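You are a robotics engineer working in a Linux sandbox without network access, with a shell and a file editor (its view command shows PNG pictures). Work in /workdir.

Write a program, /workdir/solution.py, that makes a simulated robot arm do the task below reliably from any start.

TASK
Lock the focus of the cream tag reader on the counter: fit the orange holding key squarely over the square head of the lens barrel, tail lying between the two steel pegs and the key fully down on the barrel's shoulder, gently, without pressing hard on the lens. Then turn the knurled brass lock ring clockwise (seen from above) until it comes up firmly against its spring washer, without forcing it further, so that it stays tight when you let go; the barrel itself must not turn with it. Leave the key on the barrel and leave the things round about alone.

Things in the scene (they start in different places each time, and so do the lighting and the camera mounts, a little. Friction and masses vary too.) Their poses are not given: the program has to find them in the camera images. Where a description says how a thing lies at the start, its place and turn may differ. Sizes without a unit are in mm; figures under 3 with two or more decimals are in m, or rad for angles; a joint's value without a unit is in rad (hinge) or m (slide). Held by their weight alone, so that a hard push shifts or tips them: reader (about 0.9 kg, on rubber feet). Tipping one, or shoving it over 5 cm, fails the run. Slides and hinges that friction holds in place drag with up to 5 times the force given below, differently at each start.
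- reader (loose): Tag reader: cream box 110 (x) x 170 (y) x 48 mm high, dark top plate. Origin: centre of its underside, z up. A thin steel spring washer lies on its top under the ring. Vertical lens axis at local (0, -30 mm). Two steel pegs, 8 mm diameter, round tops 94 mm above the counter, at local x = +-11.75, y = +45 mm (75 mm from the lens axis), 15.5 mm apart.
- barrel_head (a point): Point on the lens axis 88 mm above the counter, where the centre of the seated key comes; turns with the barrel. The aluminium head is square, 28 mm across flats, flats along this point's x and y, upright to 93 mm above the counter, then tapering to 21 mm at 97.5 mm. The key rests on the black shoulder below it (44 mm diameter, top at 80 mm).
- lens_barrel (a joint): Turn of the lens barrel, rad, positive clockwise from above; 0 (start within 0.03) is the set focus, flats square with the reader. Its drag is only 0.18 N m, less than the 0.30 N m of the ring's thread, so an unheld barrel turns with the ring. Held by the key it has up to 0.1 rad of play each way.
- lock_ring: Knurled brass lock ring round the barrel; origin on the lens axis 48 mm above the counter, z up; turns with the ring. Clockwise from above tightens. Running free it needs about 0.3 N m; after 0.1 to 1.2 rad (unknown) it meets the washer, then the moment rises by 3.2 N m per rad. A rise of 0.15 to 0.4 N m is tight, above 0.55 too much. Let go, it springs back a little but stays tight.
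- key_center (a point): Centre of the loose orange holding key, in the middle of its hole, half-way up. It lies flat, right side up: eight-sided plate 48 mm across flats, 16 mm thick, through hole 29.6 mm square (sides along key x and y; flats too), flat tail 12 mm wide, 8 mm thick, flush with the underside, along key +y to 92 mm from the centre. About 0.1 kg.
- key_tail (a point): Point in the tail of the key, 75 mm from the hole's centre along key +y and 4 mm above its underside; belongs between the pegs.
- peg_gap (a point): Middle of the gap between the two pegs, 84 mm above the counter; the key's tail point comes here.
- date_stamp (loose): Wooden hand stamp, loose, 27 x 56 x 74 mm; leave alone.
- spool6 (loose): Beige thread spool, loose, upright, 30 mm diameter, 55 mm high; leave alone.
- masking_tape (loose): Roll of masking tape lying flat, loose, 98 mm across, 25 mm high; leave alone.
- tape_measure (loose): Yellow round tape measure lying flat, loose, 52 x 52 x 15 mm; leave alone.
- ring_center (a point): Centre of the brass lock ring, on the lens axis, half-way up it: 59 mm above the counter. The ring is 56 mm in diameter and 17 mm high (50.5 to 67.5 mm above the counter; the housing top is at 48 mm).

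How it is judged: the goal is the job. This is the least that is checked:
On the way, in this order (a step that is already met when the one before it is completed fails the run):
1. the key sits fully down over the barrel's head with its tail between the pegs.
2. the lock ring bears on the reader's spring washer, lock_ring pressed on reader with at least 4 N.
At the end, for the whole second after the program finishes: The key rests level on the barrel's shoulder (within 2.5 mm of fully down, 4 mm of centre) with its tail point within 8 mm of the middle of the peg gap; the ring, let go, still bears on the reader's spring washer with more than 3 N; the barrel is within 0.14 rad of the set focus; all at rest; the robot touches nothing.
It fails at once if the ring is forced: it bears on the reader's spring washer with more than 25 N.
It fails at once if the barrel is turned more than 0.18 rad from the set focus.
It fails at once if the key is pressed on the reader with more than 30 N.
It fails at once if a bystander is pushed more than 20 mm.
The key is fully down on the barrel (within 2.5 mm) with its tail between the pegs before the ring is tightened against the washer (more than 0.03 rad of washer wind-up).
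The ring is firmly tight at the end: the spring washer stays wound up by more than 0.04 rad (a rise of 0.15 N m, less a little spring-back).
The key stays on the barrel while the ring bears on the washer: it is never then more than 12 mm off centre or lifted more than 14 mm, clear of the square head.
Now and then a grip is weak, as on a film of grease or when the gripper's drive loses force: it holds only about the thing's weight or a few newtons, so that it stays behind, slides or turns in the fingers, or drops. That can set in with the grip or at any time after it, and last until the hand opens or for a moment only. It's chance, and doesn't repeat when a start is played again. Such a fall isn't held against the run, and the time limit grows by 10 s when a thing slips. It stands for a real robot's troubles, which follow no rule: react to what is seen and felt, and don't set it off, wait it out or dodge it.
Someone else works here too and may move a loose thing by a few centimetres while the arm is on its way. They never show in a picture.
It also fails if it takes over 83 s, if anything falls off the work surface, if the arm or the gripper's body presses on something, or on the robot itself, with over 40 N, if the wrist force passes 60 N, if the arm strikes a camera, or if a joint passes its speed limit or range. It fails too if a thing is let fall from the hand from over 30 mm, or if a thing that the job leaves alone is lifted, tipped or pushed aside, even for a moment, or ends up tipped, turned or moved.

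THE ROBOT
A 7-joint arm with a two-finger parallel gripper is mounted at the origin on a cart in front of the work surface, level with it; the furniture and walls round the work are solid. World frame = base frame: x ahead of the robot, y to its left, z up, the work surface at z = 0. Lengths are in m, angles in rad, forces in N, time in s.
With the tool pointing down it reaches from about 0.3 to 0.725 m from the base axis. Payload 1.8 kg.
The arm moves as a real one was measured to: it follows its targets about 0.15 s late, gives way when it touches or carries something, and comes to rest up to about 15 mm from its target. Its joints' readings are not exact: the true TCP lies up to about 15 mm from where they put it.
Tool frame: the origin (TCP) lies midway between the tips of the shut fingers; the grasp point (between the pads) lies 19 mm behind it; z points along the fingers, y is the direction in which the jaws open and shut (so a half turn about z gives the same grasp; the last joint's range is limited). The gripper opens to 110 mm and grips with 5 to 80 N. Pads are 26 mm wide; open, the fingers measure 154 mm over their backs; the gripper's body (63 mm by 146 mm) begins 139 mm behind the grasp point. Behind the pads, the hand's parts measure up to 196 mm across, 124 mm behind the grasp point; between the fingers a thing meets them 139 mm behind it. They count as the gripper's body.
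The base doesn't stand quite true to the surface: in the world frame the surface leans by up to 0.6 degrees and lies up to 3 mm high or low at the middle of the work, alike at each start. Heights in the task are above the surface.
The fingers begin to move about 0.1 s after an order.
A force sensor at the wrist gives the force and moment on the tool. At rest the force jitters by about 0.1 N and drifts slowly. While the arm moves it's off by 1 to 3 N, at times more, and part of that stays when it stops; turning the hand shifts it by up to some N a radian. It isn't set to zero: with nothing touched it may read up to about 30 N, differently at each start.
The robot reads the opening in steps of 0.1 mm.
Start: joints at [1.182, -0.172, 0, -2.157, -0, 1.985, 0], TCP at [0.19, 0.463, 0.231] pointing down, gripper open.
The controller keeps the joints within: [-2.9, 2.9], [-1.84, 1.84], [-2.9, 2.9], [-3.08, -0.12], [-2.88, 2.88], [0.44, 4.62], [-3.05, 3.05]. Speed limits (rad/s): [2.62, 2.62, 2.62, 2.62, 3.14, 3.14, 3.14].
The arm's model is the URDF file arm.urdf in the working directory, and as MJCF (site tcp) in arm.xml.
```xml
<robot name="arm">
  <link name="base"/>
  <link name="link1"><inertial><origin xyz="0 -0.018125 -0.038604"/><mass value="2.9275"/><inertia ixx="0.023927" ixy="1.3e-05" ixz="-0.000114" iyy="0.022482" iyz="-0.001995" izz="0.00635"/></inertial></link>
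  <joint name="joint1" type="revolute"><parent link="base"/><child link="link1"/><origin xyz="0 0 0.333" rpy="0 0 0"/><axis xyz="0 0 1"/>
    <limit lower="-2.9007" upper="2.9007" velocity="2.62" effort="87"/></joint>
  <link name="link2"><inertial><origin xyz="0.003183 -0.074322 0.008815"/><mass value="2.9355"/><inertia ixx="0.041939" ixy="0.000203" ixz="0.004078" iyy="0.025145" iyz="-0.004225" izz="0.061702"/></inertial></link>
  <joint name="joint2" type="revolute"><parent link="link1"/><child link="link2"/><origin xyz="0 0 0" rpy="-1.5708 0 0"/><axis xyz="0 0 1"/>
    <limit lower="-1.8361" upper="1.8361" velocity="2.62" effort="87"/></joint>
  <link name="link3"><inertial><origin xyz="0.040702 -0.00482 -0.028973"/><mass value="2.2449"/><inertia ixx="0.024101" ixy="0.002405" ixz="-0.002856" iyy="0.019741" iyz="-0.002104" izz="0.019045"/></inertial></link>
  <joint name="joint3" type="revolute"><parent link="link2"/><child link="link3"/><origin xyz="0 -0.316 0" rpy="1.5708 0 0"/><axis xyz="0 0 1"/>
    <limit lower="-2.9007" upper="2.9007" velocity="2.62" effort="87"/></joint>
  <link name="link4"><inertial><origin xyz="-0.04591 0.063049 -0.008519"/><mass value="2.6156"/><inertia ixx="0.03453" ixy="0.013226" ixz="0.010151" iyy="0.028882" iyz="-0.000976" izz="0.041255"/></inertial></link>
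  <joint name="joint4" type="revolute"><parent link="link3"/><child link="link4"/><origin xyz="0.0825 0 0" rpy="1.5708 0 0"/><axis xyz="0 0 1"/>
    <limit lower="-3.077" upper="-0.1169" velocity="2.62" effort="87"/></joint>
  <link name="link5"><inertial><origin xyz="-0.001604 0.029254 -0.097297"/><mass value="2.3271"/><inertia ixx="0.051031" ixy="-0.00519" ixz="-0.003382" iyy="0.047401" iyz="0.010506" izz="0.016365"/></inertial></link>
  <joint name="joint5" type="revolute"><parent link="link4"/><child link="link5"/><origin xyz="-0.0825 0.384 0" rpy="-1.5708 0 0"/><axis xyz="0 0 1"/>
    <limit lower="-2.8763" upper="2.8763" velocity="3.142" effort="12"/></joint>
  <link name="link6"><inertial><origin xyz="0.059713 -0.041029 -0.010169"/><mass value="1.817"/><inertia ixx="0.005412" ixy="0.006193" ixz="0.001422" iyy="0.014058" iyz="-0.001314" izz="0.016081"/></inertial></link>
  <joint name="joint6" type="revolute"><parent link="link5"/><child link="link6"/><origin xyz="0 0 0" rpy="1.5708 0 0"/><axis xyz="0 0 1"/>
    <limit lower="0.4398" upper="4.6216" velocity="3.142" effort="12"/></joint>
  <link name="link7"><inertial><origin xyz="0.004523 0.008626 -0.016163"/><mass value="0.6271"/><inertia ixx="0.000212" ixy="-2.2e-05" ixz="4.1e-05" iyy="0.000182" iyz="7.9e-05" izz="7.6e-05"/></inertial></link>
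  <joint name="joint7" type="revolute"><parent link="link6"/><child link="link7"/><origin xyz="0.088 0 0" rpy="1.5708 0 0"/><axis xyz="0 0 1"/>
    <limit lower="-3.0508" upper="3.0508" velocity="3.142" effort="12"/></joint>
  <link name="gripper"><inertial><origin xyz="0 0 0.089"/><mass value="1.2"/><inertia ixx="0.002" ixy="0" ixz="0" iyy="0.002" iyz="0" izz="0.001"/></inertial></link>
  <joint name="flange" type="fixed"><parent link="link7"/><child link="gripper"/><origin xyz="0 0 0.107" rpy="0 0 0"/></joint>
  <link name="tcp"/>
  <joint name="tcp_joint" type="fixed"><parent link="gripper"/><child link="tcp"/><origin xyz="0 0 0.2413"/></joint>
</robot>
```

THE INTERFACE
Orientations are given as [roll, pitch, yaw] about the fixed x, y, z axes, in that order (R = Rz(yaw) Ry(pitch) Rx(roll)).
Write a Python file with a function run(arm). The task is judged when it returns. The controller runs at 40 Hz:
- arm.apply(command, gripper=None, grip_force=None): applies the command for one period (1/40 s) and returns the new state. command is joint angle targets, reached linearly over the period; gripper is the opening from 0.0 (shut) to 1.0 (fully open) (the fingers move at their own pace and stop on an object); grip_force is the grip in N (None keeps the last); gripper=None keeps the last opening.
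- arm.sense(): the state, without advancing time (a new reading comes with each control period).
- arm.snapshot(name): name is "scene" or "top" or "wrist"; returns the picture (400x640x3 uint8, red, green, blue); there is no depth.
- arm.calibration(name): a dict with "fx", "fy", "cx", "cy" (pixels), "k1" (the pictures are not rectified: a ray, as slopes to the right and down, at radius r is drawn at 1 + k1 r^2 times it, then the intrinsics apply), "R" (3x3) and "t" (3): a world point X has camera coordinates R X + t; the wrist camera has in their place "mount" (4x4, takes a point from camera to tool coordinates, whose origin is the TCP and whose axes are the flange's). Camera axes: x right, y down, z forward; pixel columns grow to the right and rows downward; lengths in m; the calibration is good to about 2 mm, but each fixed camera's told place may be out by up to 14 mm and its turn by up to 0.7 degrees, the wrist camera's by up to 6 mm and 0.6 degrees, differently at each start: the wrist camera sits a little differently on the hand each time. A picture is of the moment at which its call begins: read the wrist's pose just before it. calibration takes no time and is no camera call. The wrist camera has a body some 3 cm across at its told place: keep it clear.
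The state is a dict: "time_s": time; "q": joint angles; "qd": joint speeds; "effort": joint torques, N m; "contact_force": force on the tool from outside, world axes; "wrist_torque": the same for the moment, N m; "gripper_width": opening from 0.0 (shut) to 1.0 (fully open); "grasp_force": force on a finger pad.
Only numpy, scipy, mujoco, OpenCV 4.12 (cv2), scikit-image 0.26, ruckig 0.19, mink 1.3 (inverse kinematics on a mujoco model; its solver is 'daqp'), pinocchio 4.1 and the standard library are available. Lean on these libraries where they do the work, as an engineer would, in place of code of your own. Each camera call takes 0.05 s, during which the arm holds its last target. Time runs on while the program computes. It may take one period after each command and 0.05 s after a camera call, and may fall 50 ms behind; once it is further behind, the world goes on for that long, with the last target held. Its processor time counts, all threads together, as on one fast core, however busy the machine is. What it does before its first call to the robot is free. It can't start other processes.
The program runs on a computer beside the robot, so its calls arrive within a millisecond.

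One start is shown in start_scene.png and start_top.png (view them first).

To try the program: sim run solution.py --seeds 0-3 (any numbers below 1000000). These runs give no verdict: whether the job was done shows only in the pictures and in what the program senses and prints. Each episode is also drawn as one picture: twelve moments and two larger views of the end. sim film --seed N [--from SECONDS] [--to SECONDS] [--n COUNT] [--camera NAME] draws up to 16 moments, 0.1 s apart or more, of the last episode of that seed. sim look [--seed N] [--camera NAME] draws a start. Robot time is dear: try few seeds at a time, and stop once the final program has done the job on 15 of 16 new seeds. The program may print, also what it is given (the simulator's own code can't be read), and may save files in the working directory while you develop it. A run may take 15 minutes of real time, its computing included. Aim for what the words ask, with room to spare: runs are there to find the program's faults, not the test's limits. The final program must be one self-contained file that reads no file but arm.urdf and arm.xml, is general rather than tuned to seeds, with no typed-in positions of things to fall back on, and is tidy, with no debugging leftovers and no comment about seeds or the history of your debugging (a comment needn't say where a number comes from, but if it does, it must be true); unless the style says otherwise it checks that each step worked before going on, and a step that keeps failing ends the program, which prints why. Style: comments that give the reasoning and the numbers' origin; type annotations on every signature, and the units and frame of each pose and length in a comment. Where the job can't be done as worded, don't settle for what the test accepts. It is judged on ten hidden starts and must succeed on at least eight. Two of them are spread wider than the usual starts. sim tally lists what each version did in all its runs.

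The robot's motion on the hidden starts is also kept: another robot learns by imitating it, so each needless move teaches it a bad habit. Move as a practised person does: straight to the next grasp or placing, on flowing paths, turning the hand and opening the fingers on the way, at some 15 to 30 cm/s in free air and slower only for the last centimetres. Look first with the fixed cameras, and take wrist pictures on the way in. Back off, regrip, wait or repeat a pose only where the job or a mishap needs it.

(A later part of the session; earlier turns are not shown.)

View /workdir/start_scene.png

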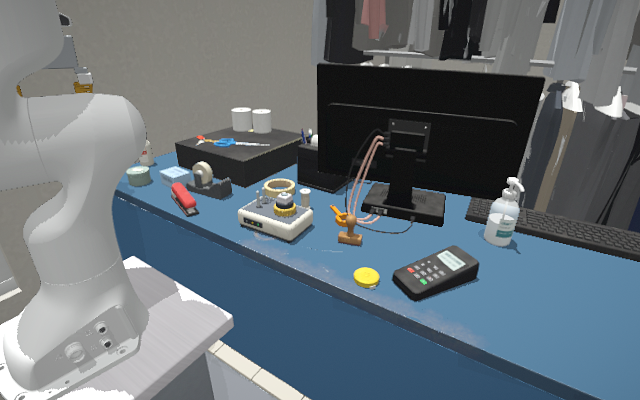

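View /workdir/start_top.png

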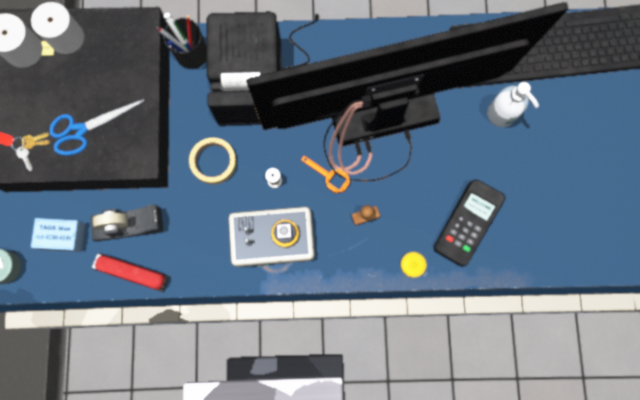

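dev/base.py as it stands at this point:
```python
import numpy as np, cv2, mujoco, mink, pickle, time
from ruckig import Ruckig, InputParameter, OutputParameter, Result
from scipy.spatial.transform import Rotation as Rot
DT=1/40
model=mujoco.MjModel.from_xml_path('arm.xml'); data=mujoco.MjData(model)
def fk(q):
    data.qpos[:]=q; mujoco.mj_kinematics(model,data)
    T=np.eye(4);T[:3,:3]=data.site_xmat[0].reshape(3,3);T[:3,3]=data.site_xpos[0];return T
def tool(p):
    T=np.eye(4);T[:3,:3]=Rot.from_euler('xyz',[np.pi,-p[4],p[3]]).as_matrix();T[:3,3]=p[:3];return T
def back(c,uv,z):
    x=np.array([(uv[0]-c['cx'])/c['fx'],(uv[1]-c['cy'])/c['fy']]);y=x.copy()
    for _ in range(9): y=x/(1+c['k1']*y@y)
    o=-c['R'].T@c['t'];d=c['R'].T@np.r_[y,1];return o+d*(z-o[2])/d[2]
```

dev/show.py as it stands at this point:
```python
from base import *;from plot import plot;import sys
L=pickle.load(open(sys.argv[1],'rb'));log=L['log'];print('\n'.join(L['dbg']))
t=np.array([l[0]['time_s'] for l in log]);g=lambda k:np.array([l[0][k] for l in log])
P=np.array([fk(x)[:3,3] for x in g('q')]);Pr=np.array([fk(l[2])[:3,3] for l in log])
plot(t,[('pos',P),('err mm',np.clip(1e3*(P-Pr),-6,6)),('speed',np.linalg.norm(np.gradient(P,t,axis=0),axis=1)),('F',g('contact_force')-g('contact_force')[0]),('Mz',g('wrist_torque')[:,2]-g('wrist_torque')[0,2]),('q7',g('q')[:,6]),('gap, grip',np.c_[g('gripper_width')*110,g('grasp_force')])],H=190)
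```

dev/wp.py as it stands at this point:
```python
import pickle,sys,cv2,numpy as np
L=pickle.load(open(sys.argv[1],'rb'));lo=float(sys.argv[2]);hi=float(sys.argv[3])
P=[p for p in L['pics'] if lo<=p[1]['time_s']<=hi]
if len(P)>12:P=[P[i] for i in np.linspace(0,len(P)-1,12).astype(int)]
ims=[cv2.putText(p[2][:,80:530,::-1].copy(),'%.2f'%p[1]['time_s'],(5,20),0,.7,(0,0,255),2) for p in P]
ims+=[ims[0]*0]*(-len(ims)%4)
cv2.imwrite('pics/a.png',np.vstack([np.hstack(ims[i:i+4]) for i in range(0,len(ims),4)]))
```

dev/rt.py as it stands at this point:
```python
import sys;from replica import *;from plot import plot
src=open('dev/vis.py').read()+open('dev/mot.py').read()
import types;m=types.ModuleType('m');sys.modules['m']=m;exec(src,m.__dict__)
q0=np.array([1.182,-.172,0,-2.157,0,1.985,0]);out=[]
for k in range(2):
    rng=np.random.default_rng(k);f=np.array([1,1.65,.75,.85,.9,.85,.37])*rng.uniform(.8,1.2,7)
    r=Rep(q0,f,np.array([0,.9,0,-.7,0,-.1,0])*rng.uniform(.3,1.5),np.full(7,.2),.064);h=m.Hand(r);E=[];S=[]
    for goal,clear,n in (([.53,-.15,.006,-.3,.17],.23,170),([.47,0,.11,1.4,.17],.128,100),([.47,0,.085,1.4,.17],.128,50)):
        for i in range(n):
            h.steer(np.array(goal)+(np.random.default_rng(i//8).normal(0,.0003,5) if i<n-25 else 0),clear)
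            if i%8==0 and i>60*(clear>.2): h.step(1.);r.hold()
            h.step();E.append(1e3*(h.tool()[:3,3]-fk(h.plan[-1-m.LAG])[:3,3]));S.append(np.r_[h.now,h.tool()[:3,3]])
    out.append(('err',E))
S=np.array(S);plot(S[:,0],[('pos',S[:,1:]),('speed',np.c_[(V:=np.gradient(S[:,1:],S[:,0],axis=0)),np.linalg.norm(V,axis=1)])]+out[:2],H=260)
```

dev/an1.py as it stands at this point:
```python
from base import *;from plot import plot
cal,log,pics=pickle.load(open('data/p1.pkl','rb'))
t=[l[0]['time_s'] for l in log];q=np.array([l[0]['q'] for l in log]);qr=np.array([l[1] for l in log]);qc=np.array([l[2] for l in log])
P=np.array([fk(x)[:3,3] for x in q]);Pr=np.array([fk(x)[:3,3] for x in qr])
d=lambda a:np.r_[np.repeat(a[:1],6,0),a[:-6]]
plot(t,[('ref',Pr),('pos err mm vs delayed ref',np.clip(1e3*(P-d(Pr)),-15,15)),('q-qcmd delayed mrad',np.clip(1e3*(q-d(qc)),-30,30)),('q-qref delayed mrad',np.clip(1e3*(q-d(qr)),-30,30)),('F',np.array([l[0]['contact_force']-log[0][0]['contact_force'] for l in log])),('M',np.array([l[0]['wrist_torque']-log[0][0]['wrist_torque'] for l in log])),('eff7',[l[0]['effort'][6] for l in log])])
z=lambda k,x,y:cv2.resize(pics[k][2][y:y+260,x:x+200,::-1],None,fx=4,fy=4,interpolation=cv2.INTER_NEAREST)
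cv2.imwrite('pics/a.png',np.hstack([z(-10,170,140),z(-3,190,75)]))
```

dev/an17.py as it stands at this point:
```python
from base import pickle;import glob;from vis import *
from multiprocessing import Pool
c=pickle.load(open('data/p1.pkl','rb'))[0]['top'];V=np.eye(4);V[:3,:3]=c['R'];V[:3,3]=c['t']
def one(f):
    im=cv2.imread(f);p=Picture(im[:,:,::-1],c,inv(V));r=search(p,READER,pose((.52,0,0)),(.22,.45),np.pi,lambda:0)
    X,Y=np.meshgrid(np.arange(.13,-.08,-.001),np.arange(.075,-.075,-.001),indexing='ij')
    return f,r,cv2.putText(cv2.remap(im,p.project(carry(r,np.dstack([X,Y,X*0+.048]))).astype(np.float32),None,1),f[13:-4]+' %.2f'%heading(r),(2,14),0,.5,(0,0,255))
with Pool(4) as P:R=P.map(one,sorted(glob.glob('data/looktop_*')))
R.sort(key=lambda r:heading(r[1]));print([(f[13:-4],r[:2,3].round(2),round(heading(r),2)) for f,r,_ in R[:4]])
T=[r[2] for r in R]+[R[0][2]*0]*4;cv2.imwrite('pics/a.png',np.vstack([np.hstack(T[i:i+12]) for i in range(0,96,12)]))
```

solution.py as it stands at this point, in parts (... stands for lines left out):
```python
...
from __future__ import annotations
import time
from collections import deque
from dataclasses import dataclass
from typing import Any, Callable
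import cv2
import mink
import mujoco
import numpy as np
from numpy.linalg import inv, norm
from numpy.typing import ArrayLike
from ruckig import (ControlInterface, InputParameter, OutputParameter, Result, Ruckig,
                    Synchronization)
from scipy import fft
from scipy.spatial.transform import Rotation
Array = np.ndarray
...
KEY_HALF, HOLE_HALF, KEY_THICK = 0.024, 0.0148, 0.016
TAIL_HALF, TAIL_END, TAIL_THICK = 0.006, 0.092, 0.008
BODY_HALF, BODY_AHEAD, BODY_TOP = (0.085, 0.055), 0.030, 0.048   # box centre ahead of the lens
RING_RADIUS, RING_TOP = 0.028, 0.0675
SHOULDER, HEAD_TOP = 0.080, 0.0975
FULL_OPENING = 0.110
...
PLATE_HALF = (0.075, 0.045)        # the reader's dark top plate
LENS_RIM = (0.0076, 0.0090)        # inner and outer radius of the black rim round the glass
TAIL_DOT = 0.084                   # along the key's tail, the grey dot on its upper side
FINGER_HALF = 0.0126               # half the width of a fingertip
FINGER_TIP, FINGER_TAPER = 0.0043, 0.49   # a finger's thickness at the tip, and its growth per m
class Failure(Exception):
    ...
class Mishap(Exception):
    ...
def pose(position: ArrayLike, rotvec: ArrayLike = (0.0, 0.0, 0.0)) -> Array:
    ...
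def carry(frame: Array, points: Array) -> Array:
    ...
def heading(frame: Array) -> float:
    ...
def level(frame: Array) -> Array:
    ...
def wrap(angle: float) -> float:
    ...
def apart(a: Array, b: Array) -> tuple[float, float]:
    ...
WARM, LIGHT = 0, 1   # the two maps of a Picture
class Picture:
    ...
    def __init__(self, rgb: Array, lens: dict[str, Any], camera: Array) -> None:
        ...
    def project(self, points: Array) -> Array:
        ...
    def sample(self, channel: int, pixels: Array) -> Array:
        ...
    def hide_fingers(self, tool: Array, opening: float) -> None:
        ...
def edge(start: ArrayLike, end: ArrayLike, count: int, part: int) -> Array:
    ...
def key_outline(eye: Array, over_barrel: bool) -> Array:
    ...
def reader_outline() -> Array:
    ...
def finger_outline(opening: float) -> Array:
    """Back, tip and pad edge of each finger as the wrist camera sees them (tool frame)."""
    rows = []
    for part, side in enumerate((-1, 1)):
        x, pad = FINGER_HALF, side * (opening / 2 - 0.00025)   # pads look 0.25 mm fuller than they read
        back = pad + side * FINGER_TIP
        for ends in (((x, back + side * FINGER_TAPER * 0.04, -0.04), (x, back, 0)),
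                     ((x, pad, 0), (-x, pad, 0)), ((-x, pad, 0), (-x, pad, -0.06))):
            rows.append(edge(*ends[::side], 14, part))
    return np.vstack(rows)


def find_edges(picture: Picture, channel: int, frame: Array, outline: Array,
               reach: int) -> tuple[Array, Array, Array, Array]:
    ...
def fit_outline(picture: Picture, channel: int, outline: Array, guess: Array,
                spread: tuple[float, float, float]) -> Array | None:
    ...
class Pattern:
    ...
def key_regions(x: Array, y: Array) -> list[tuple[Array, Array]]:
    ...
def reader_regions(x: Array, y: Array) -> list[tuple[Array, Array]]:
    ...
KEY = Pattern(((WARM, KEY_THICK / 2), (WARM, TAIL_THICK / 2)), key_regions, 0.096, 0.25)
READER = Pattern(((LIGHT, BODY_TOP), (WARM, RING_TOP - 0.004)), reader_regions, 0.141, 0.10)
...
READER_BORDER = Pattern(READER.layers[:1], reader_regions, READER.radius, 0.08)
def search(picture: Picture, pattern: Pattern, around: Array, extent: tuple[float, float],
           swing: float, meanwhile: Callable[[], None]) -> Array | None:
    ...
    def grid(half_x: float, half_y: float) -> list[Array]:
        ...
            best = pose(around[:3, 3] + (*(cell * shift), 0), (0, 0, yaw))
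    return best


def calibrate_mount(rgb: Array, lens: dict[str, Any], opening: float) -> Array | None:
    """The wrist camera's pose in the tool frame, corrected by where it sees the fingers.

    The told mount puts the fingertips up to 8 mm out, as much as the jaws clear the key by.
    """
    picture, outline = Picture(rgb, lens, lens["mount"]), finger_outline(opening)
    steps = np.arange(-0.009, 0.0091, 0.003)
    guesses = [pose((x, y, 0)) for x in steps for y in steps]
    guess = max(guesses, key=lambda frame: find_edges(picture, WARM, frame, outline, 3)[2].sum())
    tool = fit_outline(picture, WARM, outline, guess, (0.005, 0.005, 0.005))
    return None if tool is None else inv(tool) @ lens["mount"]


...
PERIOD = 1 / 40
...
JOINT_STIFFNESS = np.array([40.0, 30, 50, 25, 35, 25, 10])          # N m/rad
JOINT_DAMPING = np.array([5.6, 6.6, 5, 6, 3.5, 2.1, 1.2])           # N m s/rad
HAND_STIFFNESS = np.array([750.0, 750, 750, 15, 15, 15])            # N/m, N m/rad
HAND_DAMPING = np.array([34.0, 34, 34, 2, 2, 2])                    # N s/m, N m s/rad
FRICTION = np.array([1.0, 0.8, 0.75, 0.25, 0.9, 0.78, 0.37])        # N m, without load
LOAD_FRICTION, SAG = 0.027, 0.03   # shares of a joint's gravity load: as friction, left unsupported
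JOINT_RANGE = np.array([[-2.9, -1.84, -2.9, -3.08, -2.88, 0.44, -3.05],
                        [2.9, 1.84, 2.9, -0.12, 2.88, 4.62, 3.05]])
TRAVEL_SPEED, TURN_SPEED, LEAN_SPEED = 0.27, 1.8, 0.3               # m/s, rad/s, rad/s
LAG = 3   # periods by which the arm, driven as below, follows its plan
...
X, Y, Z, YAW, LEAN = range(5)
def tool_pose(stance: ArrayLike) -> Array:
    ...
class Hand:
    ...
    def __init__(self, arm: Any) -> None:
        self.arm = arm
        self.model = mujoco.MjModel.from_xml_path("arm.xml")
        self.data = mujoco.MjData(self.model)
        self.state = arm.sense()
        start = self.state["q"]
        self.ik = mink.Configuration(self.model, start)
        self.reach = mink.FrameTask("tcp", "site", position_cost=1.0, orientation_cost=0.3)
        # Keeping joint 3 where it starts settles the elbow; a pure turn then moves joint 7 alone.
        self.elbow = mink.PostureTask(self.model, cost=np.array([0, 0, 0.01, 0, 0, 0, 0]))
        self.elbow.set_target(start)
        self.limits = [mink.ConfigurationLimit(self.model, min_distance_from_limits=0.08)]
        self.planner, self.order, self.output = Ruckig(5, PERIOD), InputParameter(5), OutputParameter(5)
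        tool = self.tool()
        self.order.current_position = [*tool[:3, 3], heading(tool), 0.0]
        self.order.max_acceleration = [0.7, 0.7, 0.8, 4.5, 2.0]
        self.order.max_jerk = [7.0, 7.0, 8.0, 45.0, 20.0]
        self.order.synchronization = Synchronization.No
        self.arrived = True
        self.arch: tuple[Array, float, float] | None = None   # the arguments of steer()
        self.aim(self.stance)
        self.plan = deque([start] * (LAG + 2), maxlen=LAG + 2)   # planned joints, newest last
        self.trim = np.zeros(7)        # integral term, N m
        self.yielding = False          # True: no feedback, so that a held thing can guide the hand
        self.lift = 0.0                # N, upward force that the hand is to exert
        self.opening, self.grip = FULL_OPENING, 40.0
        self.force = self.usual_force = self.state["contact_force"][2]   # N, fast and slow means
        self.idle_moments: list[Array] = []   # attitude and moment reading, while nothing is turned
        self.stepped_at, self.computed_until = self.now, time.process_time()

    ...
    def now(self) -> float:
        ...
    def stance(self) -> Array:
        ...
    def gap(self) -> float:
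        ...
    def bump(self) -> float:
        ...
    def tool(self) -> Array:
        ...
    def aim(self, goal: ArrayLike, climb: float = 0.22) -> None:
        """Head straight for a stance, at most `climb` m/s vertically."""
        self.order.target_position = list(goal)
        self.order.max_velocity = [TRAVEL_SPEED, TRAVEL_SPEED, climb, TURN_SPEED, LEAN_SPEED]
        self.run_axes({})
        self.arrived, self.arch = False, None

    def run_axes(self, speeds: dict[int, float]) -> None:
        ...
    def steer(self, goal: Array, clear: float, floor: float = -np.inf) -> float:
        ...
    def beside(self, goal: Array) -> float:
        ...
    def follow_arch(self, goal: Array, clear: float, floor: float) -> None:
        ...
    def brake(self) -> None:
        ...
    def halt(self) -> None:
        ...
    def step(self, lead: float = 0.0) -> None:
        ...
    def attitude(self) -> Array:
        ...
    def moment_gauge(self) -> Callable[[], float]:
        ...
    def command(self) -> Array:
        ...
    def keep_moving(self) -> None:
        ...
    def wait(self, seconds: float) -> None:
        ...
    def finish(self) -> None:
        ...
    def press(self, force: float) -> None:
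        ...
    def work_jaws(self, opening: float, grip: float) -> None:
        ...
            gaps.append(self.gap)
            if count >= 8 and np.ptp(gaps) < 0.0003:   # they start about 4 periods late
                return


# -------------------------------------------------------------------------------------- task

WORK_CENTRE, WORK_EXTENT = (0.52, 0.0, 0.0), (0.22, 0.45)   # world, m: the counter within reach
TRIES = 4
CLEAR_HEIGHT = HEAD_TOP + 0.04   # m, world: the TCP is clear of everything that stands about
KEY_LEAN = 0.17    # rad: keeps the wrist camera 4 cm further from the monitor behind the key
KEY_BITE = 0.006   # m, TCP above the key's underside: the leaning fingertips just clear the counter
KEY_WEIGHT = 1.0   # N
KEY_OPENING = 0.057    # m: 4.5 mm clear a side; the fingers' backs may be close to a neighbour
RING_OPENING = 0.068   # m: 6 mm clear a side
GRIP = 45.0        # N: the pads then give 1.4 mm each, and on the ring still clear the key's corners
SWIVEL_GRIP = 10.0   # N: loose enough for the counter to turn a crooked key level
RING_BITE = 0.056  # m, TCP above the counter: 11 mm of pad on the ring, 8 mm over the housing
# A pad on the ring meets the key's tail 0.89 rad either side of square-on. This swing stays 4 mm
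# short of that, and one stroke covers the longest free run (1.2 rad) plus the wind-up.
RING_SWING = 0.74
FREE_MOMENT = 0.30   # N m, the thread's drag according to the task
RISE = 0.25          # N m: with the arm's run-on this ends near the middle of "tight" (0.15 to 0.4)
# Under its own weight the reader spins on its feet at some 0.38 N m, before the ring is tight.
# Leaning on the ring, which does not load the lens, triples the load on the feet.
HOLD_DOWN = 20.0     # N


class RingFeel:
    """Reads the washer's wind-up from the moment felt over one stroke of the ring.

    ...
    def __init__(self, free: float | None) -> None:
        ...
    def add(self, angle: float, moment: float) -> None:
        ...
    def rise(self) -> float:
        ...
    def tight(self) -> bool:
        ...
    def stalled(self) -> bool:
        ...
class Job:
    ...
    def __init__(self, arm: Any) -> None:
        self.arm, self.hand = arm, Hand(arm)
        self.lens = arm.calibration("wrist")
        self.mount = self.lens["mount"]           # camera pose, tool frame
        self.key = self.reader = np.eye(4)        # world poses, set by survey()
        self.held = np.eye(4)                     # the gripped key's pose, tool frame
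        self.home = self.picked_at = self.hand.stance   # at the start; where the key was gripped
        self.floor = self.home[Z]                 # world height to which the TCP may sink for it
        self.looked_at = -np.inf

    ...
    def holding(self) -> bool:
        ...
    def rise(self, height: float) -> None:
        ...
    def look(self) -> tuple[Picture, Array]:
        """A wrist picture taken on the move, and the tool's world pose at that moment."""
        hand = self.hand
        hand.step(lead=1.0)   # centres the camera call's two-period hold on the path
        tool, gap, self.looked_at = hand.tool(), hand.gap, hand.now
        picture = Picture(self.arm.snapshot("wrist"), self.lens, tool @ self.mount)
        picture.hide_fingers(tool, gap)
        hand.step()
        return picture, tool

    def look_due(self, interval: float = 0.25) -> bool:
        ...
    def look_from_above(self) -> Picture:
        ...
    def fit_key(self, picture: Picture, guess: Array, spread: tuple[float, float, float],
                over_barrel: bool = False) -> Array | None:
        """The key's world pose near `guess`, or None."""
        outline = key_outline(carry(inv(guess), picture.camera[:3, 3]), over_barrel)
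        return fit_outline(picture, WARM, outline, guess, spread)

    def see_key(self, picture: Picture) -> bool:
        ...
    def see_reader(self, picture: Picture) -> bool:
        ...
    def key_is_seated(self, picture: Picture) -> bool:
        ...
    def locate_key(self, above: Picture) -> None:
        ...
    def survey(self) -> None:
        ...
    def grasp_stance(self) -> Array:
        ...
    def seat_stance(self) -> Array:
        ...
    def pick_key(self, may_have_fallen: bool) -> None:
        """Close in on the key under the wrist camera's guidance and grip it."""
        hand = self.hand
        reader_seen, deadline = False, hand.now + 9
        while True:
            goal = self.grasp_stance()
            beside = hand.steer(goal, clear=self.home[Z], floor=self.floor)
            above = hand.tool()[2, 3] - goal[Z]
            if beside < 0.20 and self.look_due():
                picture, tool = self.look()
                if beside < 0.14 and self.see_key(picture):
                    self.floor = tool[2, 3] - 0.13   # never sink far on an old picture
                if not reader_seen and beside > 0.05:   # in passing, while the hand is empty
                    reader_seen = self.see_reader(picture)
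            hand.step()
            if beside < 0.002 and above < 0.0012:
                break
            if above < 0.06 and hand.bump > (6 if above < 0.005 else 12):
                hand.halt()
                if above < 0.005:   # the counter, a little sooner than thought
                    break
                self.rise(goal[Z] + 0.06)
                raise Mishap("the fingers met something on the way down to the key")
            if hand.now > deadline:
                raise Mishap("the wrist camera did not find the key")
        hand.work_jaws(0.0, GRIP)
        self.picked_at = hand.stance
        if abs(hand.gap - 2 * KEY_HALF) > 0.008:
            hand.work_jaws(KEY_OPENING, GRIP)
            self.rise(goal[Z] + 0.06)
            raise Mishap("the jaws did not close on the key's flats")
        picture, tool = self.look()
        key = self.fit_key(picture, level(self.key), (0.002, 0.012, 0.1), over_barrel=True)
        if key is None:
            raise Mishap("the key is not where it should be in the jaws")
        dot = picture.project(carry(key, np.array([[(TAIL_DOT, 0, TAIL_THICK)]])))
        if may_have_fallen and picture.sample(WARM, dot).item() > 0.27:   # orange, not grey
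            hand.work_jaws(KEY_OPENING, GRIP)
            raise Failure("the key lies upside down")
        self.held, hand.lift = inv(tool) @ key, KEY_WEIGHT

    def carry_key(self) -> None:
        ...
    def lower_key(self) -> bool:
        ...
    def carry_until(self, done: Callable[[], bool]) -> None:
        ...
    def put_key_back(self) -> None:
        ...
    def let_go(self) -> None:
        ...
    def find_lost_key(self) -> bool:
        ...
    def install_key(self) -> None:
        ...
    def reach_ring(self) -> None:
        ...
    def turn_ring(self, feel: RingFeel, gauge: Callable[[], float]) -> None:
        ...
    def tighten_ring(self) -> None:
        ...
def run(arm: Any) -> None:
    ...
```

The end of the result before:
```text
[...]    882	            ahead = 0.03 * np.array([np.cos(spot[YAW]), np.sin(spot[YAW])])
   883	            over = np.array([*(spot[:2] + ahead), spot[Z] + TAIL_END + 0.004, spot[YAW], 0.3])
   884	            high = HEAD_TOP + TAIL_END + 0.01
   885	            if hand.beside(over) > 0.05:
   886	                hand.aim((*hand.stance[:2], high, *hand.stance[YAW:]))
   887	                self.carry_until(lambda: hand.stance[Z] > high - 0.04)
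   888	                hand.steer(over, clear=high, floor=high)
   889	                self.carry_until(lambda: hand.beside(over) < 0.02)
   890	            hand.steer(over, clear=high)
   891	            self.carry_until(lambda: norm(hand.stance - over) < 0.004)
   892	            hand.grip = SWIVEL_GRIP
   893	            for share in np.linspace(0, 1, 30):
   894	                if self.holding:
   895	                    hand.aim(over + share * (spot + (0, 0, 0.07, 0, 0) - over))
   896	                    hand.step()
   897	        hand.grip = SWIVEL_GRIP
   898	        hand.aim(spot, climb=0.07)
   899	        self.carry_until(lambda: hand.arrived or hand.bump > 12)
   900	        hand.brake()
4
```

```bash
cd /workdir; python - <<'E'
def sub(f,*pairs):
    s=open(f).read()
    for a,b in pairs:
        assert a in s,a
        s=s.replace(a,b)
    open(f,'w').write(s)
sub('dev/vis.py',("as much as the jaws clear the key by.","more than the jaws clear the key by."),
("        x, pad = FINGER_HALF, side * (opening / 2 - 0.00025)   # pads look 0.25 mm fuller than they read\n","        x, pad = FINGER_HALF, side * (opening / 2 - 0.00025)   # each pad looks 0.25 mm further in\n"))
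sub('dev/mot.py',("        self.planner, self.order, self.output = Ruckig(5, PERIOD), InputParameter(5), OutputParameter(5)\n","        self.planner = Ruckig(5, PERIOD)\n        self.order, self.output = InputParameter(5), OutputParameter(5)\n"),
("        self.arrived = True\n        self.arch","        self.arrived = False\n        self.arch"),
("self.opening, self.grip = FULL_OPENING, 40.0","self.opening, self.grip = FULL_OPENING, 40.0   # m, N: the jaws' orders"),
('"""Head straight for a stance,','"""Head for a nearby stance,'))
sub('dev/task.py',("GRIP = 45.0        # N: the pads then give 1.4 mm each, and on the ring still clear the key's corners","GRIP = 45.0        # N: the ring pulls on the pads with up to 30 N, so friction of 0.35 will do"),
("# Leaning on the ring, which does not load the lens, triples the load on the feet.","# Bearing down on the ring, rather than on key or lens, triples the load on the feet."),
("(0.22, 0.45)","(0.22, 0.5)"),
("            hand.step()\n            above = hand.tool()[2, 3] - seat[Z]\n","            hand.step()\n            if not self.holding:\n                raise Mishap(\"the key dropped out of the jaws\")\n            above = hand.tool()[2, 3] - seat[Z]\n"),
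("# world height to which the TCP may sink for it","# world height the TCP may sink to for the key"),
('''        """The key's world pose near `guess`, or None."""''','''        """The key's world pose near the world pose `guess`, or None. See fit_outline()."""'''),
("            hand.step()\n            if beside < 0.002 and above","            hand.step()\n            if beside < 0.002 and above"),
("            above = hand.tool()[2, 3] - goal[Z]\n            if beside < 0.20","            above = hand.tool()[2, 3] - goal[Z]   # m\n            if beside < 0.20"))
E
cat dev/vis.py dev/mot.py dev/task.py | grep -v 'DBG(' > solution.py; awk 'length>100{print FILENAME": "FNR": "$0}' solution.py
for s in $(seq 200 259); do p=$(sim look --seed $s --camera wrist | awk '{print $2}'); mv $p data/lookw_$s.png; done
cat > dev/an20.py <<'E'
import sys;sys.path.insert(0,'.')
from base import pickle;import glob;from solution import *
from multiprocessing import Pool
cal=pickle.load(open('data/p1.pkl','rb'))[0];W=cal['wrist'];o=[]
for f in sorted(glob.glob('data/lookw_*')):
    m=calibrate_mount(cv2.imread(f)[:,:,::-1],W,.11)
    if m is None:print('FAIL',f)
    else:o.append((m@inv(W['mount']))[:3,3]*1e3)
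print(len(o),np.min(o,0),np.max(o,0),np.mean(o,0))
c=cal['top'];V=np.eye(4);V[:3,:3]=c['R'];V[:3,3]=c['t']
def one(f):
    p=Picture(cv2.imread(f)[:,:,::-1],c,inv(V));return f[13:-4],[(*r[:2,3].round(3).tolist(),round(heading(r),2)) for r in (search(p,P,pose(WORK_CENTRE),WORK_EXTENT,np.pi,lambda:0) for P in (KEY,READER))]
class Fake:
    def __init__(s):s.q=np.array([1.182,-.172,0,-2.157,0,1.985,0]);s.t=0
    def sense(s):return dict(q=s.q,time_s=s.t,contact_force=np.zeros(3),wrist_torque=np.zeros(3),gripper_width=1)
    def apply(s,c,**k):s.t+=.025;s.q=s.h.plan[-4];return s.sense()
def fuzz(k):
    r=np.random.default_rng(k);a=Fake();h=a.h=Hand(a);worst=0
    try:
        for j in range(25):
            g=np.array([r.uniform(.35,.62),r.uniform(-.42,.12),r.choice([.006,.11,.056]),r.uniform(-1.2,2.2),r.choice([0,.17])])
            for i in range(r.integers(5,25)):
                h.steer(g+r.normal(0,.0005,5),.15);h.wait(.2);worst=max(worst,norm(h.ik.get_transform_frame_to_world('tcp','site').translation()-h.stance[:3]))
            m=j%3
            if m==0:h.brake()
            elif m==1:h.finish()
            else:
                h.finish();h.halt()
                for i in range(20):h.run_axes({YAW:-r.uniform(.15,.45)});h.step()
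                h.halt()
    except Exception as e:return repr(e)[:300]
    return round(float(worst),4)
with Pool(4) as P:
    R=P.map(one,sorted(glob.glob('data/looktop_*')));print(sorted(R,key=lambda r:-r[1][0][0])[:4],sorted(R,key=lambda r:-r[1][1][0])[:4],sep='\n');print(np.min([r[1] for r in R],0),np.max([r[1] for r in R],0));print(P.map(fuzz,range(16)))
E
OMP_NUM_THREADS=1 OPENBLAS_NUM_THREADS=1 timeout 900 python dev/an20.py
```

```text
solution.py: 828:         """Bring the key in line just above the barrel's head, watching that it stays in the jaws."""
60 [-5.47312229 -4.1660827  -2.8877569 ] [6.2178478  5.24975873 7.37482498] [ 0.04558731 -0.04674881  3.10392217]
[('13', [(0.58, -0.284, -0.74), (0.544, -0.064, 1.46)]), ('158', [(0.576, -0.128, 0.96), (0.456, 0.044, 1.66)]), ('123', [(0.56, -0.212, -0.44), (0.476, -0.048, 1.36)]), ('120', [(0.552, -0.296, -0.54), (0.468, -0.064, 1.66)])]
[('139', [(0.52, -0.304, -0.24), (0.568, -0.068, 1.26)]), ('165', [(0.436, -0.28, 0.36), (0.564, -0.064, 1.86)]), ('118', [(0.472, -0.216, 0.26), (0.56, -0.04, 1.36)]), ('117', [(0.516, -0.304, -0.24), (0.556, -0.092, 1.46)])]
[[ 0.364 -0.328 -0.74 ]
 [ 0.416 -0.124  1.26 ]] [[ 0.58  -0.084  0.96 ]
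 [ 0.568  0.068  1.86 ]]
[0.0002, 0.0002, 0.0002, 0.0002, 0.0002, 0.0002, 0.0002, 0.0002, 0.0002, 0.0002, 0.0002, 0.0001, 0.0002, 0.0001, 0.0002, 0.0002]
```

```bash
cd /workdir; sed -i "s|Bring the key in line just above the barrel's head, watching that it stays in the jaws.|Line the key up just above the barrel's head, watching that it stays in the jaws.|" dev/task.py; cat dev/vis.py dev/mot.py dev/task.py | grep -v 'DBG(' > solution.py; sim run solution.py --seeds 13,139,165
```

```text
seed 13: ran (14.75 s)
  peaks (forces smoothed over 0.04 s; joint_speed as a share of its limit): {'wrist_N': 21.46, 'joint_speed': 0.63}; upsets: ['holding_key was moved 32 mm at 3.0 s']
  printed:
    Done: the key is seated and the ring is tight.
seed 139: ran (62.85 s)
  peaks (forces smoothed over 0.04 s; joint_speed as a share of its limit): {'wrist_N': 17.57, 'joint_speed': 0.56}
  printed:
    13.5 s: the key could not be lined up with the barrel
    27.5 s: the key could not be lined up with the barrel
    41.4 s: the key could not be lined up with the barrel
    55.3 s: the key could not be lined up with the barrel
    Stopped: the key was not seated in 4 tries
seed 165: ran (14.87 s)
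  peaks (forces smoothed over 0.04 s; joint_speed as a share of its limit): {'wrist_N': 17.59, 'joint_speed': 0.47}
  printed:
    Done: the key is seated and the ring is tight.
seed 13 drawn, picture: /workdir/pics/film_38_13.png
seed 139 drawn, picture: /workdir/pics/film_38_139.png
seed 165 drawn, picture: /workdir/pics/film_38_165.png
3 run
```

```bash
cd /workdir; sed 's/<45/<10/' dev/wrap.py > dev/wrap10.py; cat dev/vis.py dev/mot.py dev/task.py dev/wrap10.py > dev/try.py; sim run dev/try.py --seeds 139 > data/last.txt; f=$(grep -o 'data/r_[0-9]*.pkl' data/last.txt); echo $f; python dev/show.py $f | tail -40; python dev/wp.py $f 6 10
```

View /workdir/pics/film_38_139.png

View /workdir/pics/a.png

```text
data/r_14133278.pkl
 6.85 held       tcp [ 568.4 -171.3  129.2] [  -1.    -0.4    5.1 -179.9  -10.5    0.1]
 7.10 held       tcp [ 577.6 -120.6  128.2] [  -1.    -0.5    5.3 -179.8  -10.7    0.2]
 7.10 reader     tcp [ 577.6 -120.6  128.2] [581.6 -87.2  -0.2  -1.    1.1  74.2]
 7.10 rel        tcp [ 577.6 -120.6  128.2] [-48.5  -8.5 122.1   1.4   0.2 -16.3]
 7.35 held       tcp [576.7 -95.8 124.1] [  -0.9   -0.5    5.3 -179.7  -10.9    0.1]
 7.35 reader     tcp [576.7 -95.8 124.1] [581.5 -87.    0.2  -1.    1.   74.2]
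 7.35 rel        tcp [576.7 -95.8 124.1] [-13.9  -2.6 120.9   1.6   0.2  -3.4]
 7.60 held       tcp [577.  -88.6 114.5] [  -0.9   -0.5    5.4 -179.5  -10.8    0.1]
 7.60 reader     tcp [577.  -88.6 114.5] [581.3 -86.5   0.7  -0.9   0.9  74.2]
 7.60 rel        tcp [577.  -88.6 114.5] [ -5.7   2.6 111.1   1.5   0.1  -0.2]
 7.85 held       tcp [576.  -87.6 111.1] [  -1.    -0.5    5.4 -179.5  -10.7    0.1]
 7.85 reader     tcp [576.  -87.6 111.1] [581.5 -86.7   1.2  -1.1   1.1  74.3]
 7.85 rel        tcp [576.  -87.6 111.1] [ -4.7   3.1 104.5   1.7  -0.1  -0.5]
 8.10 held       tcp [575.8 -87.7 111.2] [  -1.    -0.5    5.4 -179.5  -10.6    0.1]
 8.10 reader     tcp [575.8 -87.7 111.2] [581.4 -86.6   1.2  -1.    1.1  74.2]
 8.10 rel        tcp [575.8 -87.7 111.2] [ -4.6   3.7 104.5   1.8  -0.1  -0.4]
 8.32 held       tcp [575.8 -87.7 111.1] [  -1.    -0.5    5.4 -179.5  -10.6    0.1]
 8.32 reader     tcp [575.8 -87.7 111.1] [581.4 -86.6   1.2  -1.    1.1  74.2]
 8.32 rel        tcp [575.8 -87.7 111.1] [ -4.6   3.7 104.5   1.8  -0.2  -0.4]
 8.55 held       tcp [575.9 -87.7 111.2] [  -1.    -0.5    5.4 -179.5  -10.6    0.1]
 8.55 reader     tcp [575.9 -87.7 111.2] [581.4 -86.6   1.1  -1.1   1.1  74.2]
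 8.55 rel        tcp [575.9 -87.7 111.2] [ -4.6   3.7 104.6   1.8  -0.1  -0.4]
 8.78 held       tcp [575.8 -87.7 111.1] [  -1.    -0.5    5.4 -179.5  -10.6    0.1]
 8.78 reader     tcp [575.8 -87.7 111.1] [581.4 -86.7   1.2  -1.    1.1  74.2]
 8.78 rel        tcp [575.8 -87.7 111.1] [ -4.6   3.7 104.5   1.8  -0.2  -0.4]
 9.00 held       tcp [575.8 -87.7 111.1] [  -1.    -0.5    5.4 -179.5  -10.6    0.1]
 9.00 reader     tcp [575.8 -87.7 111.1] [581.4 -86.7   1.2  -1.1   1.1  74.2]
 9.00 rel        tcp [575.8 -87.7 111.1] [ -4.6   3.7 104.5   1.8  -0.2  -0.4]
 9.22 held       tcp [575.8 -87.7 111.1] [  -1.    -0.5    5.4 -179.5  -10.6    0.1]
 9.22 reader     tcp [575.8 -87.7 111.1] [581.4 -86.6   1.1  -1.    1.1  74.3]
 9.22 rel        tcp [575.8 -87.7 111.1] [ -4.6   3.7 104.6   1.8  -0.1  -0.4]
 9.45 held       tcp [575.9 -87.7 111.2] [  -1.    -0.5    5.4 -179.5  -10.6    0.1]
 9.45 reader     tcp [575.9 -87.7 111.2] [581.4 -86.6   1.1  -1.    1.1  74.2]
 9.45 rel        tcp [575.9 -87.7 111.2] [ -4.6   3.7 104.5   1.8  -0.1  -0.4]
 9.68 held       tcp [575.9 -87.7 111.1] [  -1.    -0.5    5.4 -179.5  -10.6    0.1]
 9.68 reader     tcp [575.9 -87.7 111.1] [581.4 -86.6   1.2  -1.    1.1  74.2]
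 9.68 rel        tcp [575.9 -87.7 111.1] [ -4.6   3.7 104.5   1.8  -0.1  -0.4]
 9.90 held       tcp [575.9 -87.7 111.2] [  -1.    -0.5    5.3 -179.5  -10.7    0.1]
 9.90 reader     tcp [575.9 -87.7 111.2] [581.5 -86.7   1.2  -1.1   1.1  74.3]
 9.90 rel        tcp [575.9 -87.7 111.2] [ -4.6   3.7 104.6   1.8  -0.1  -0.4]
```

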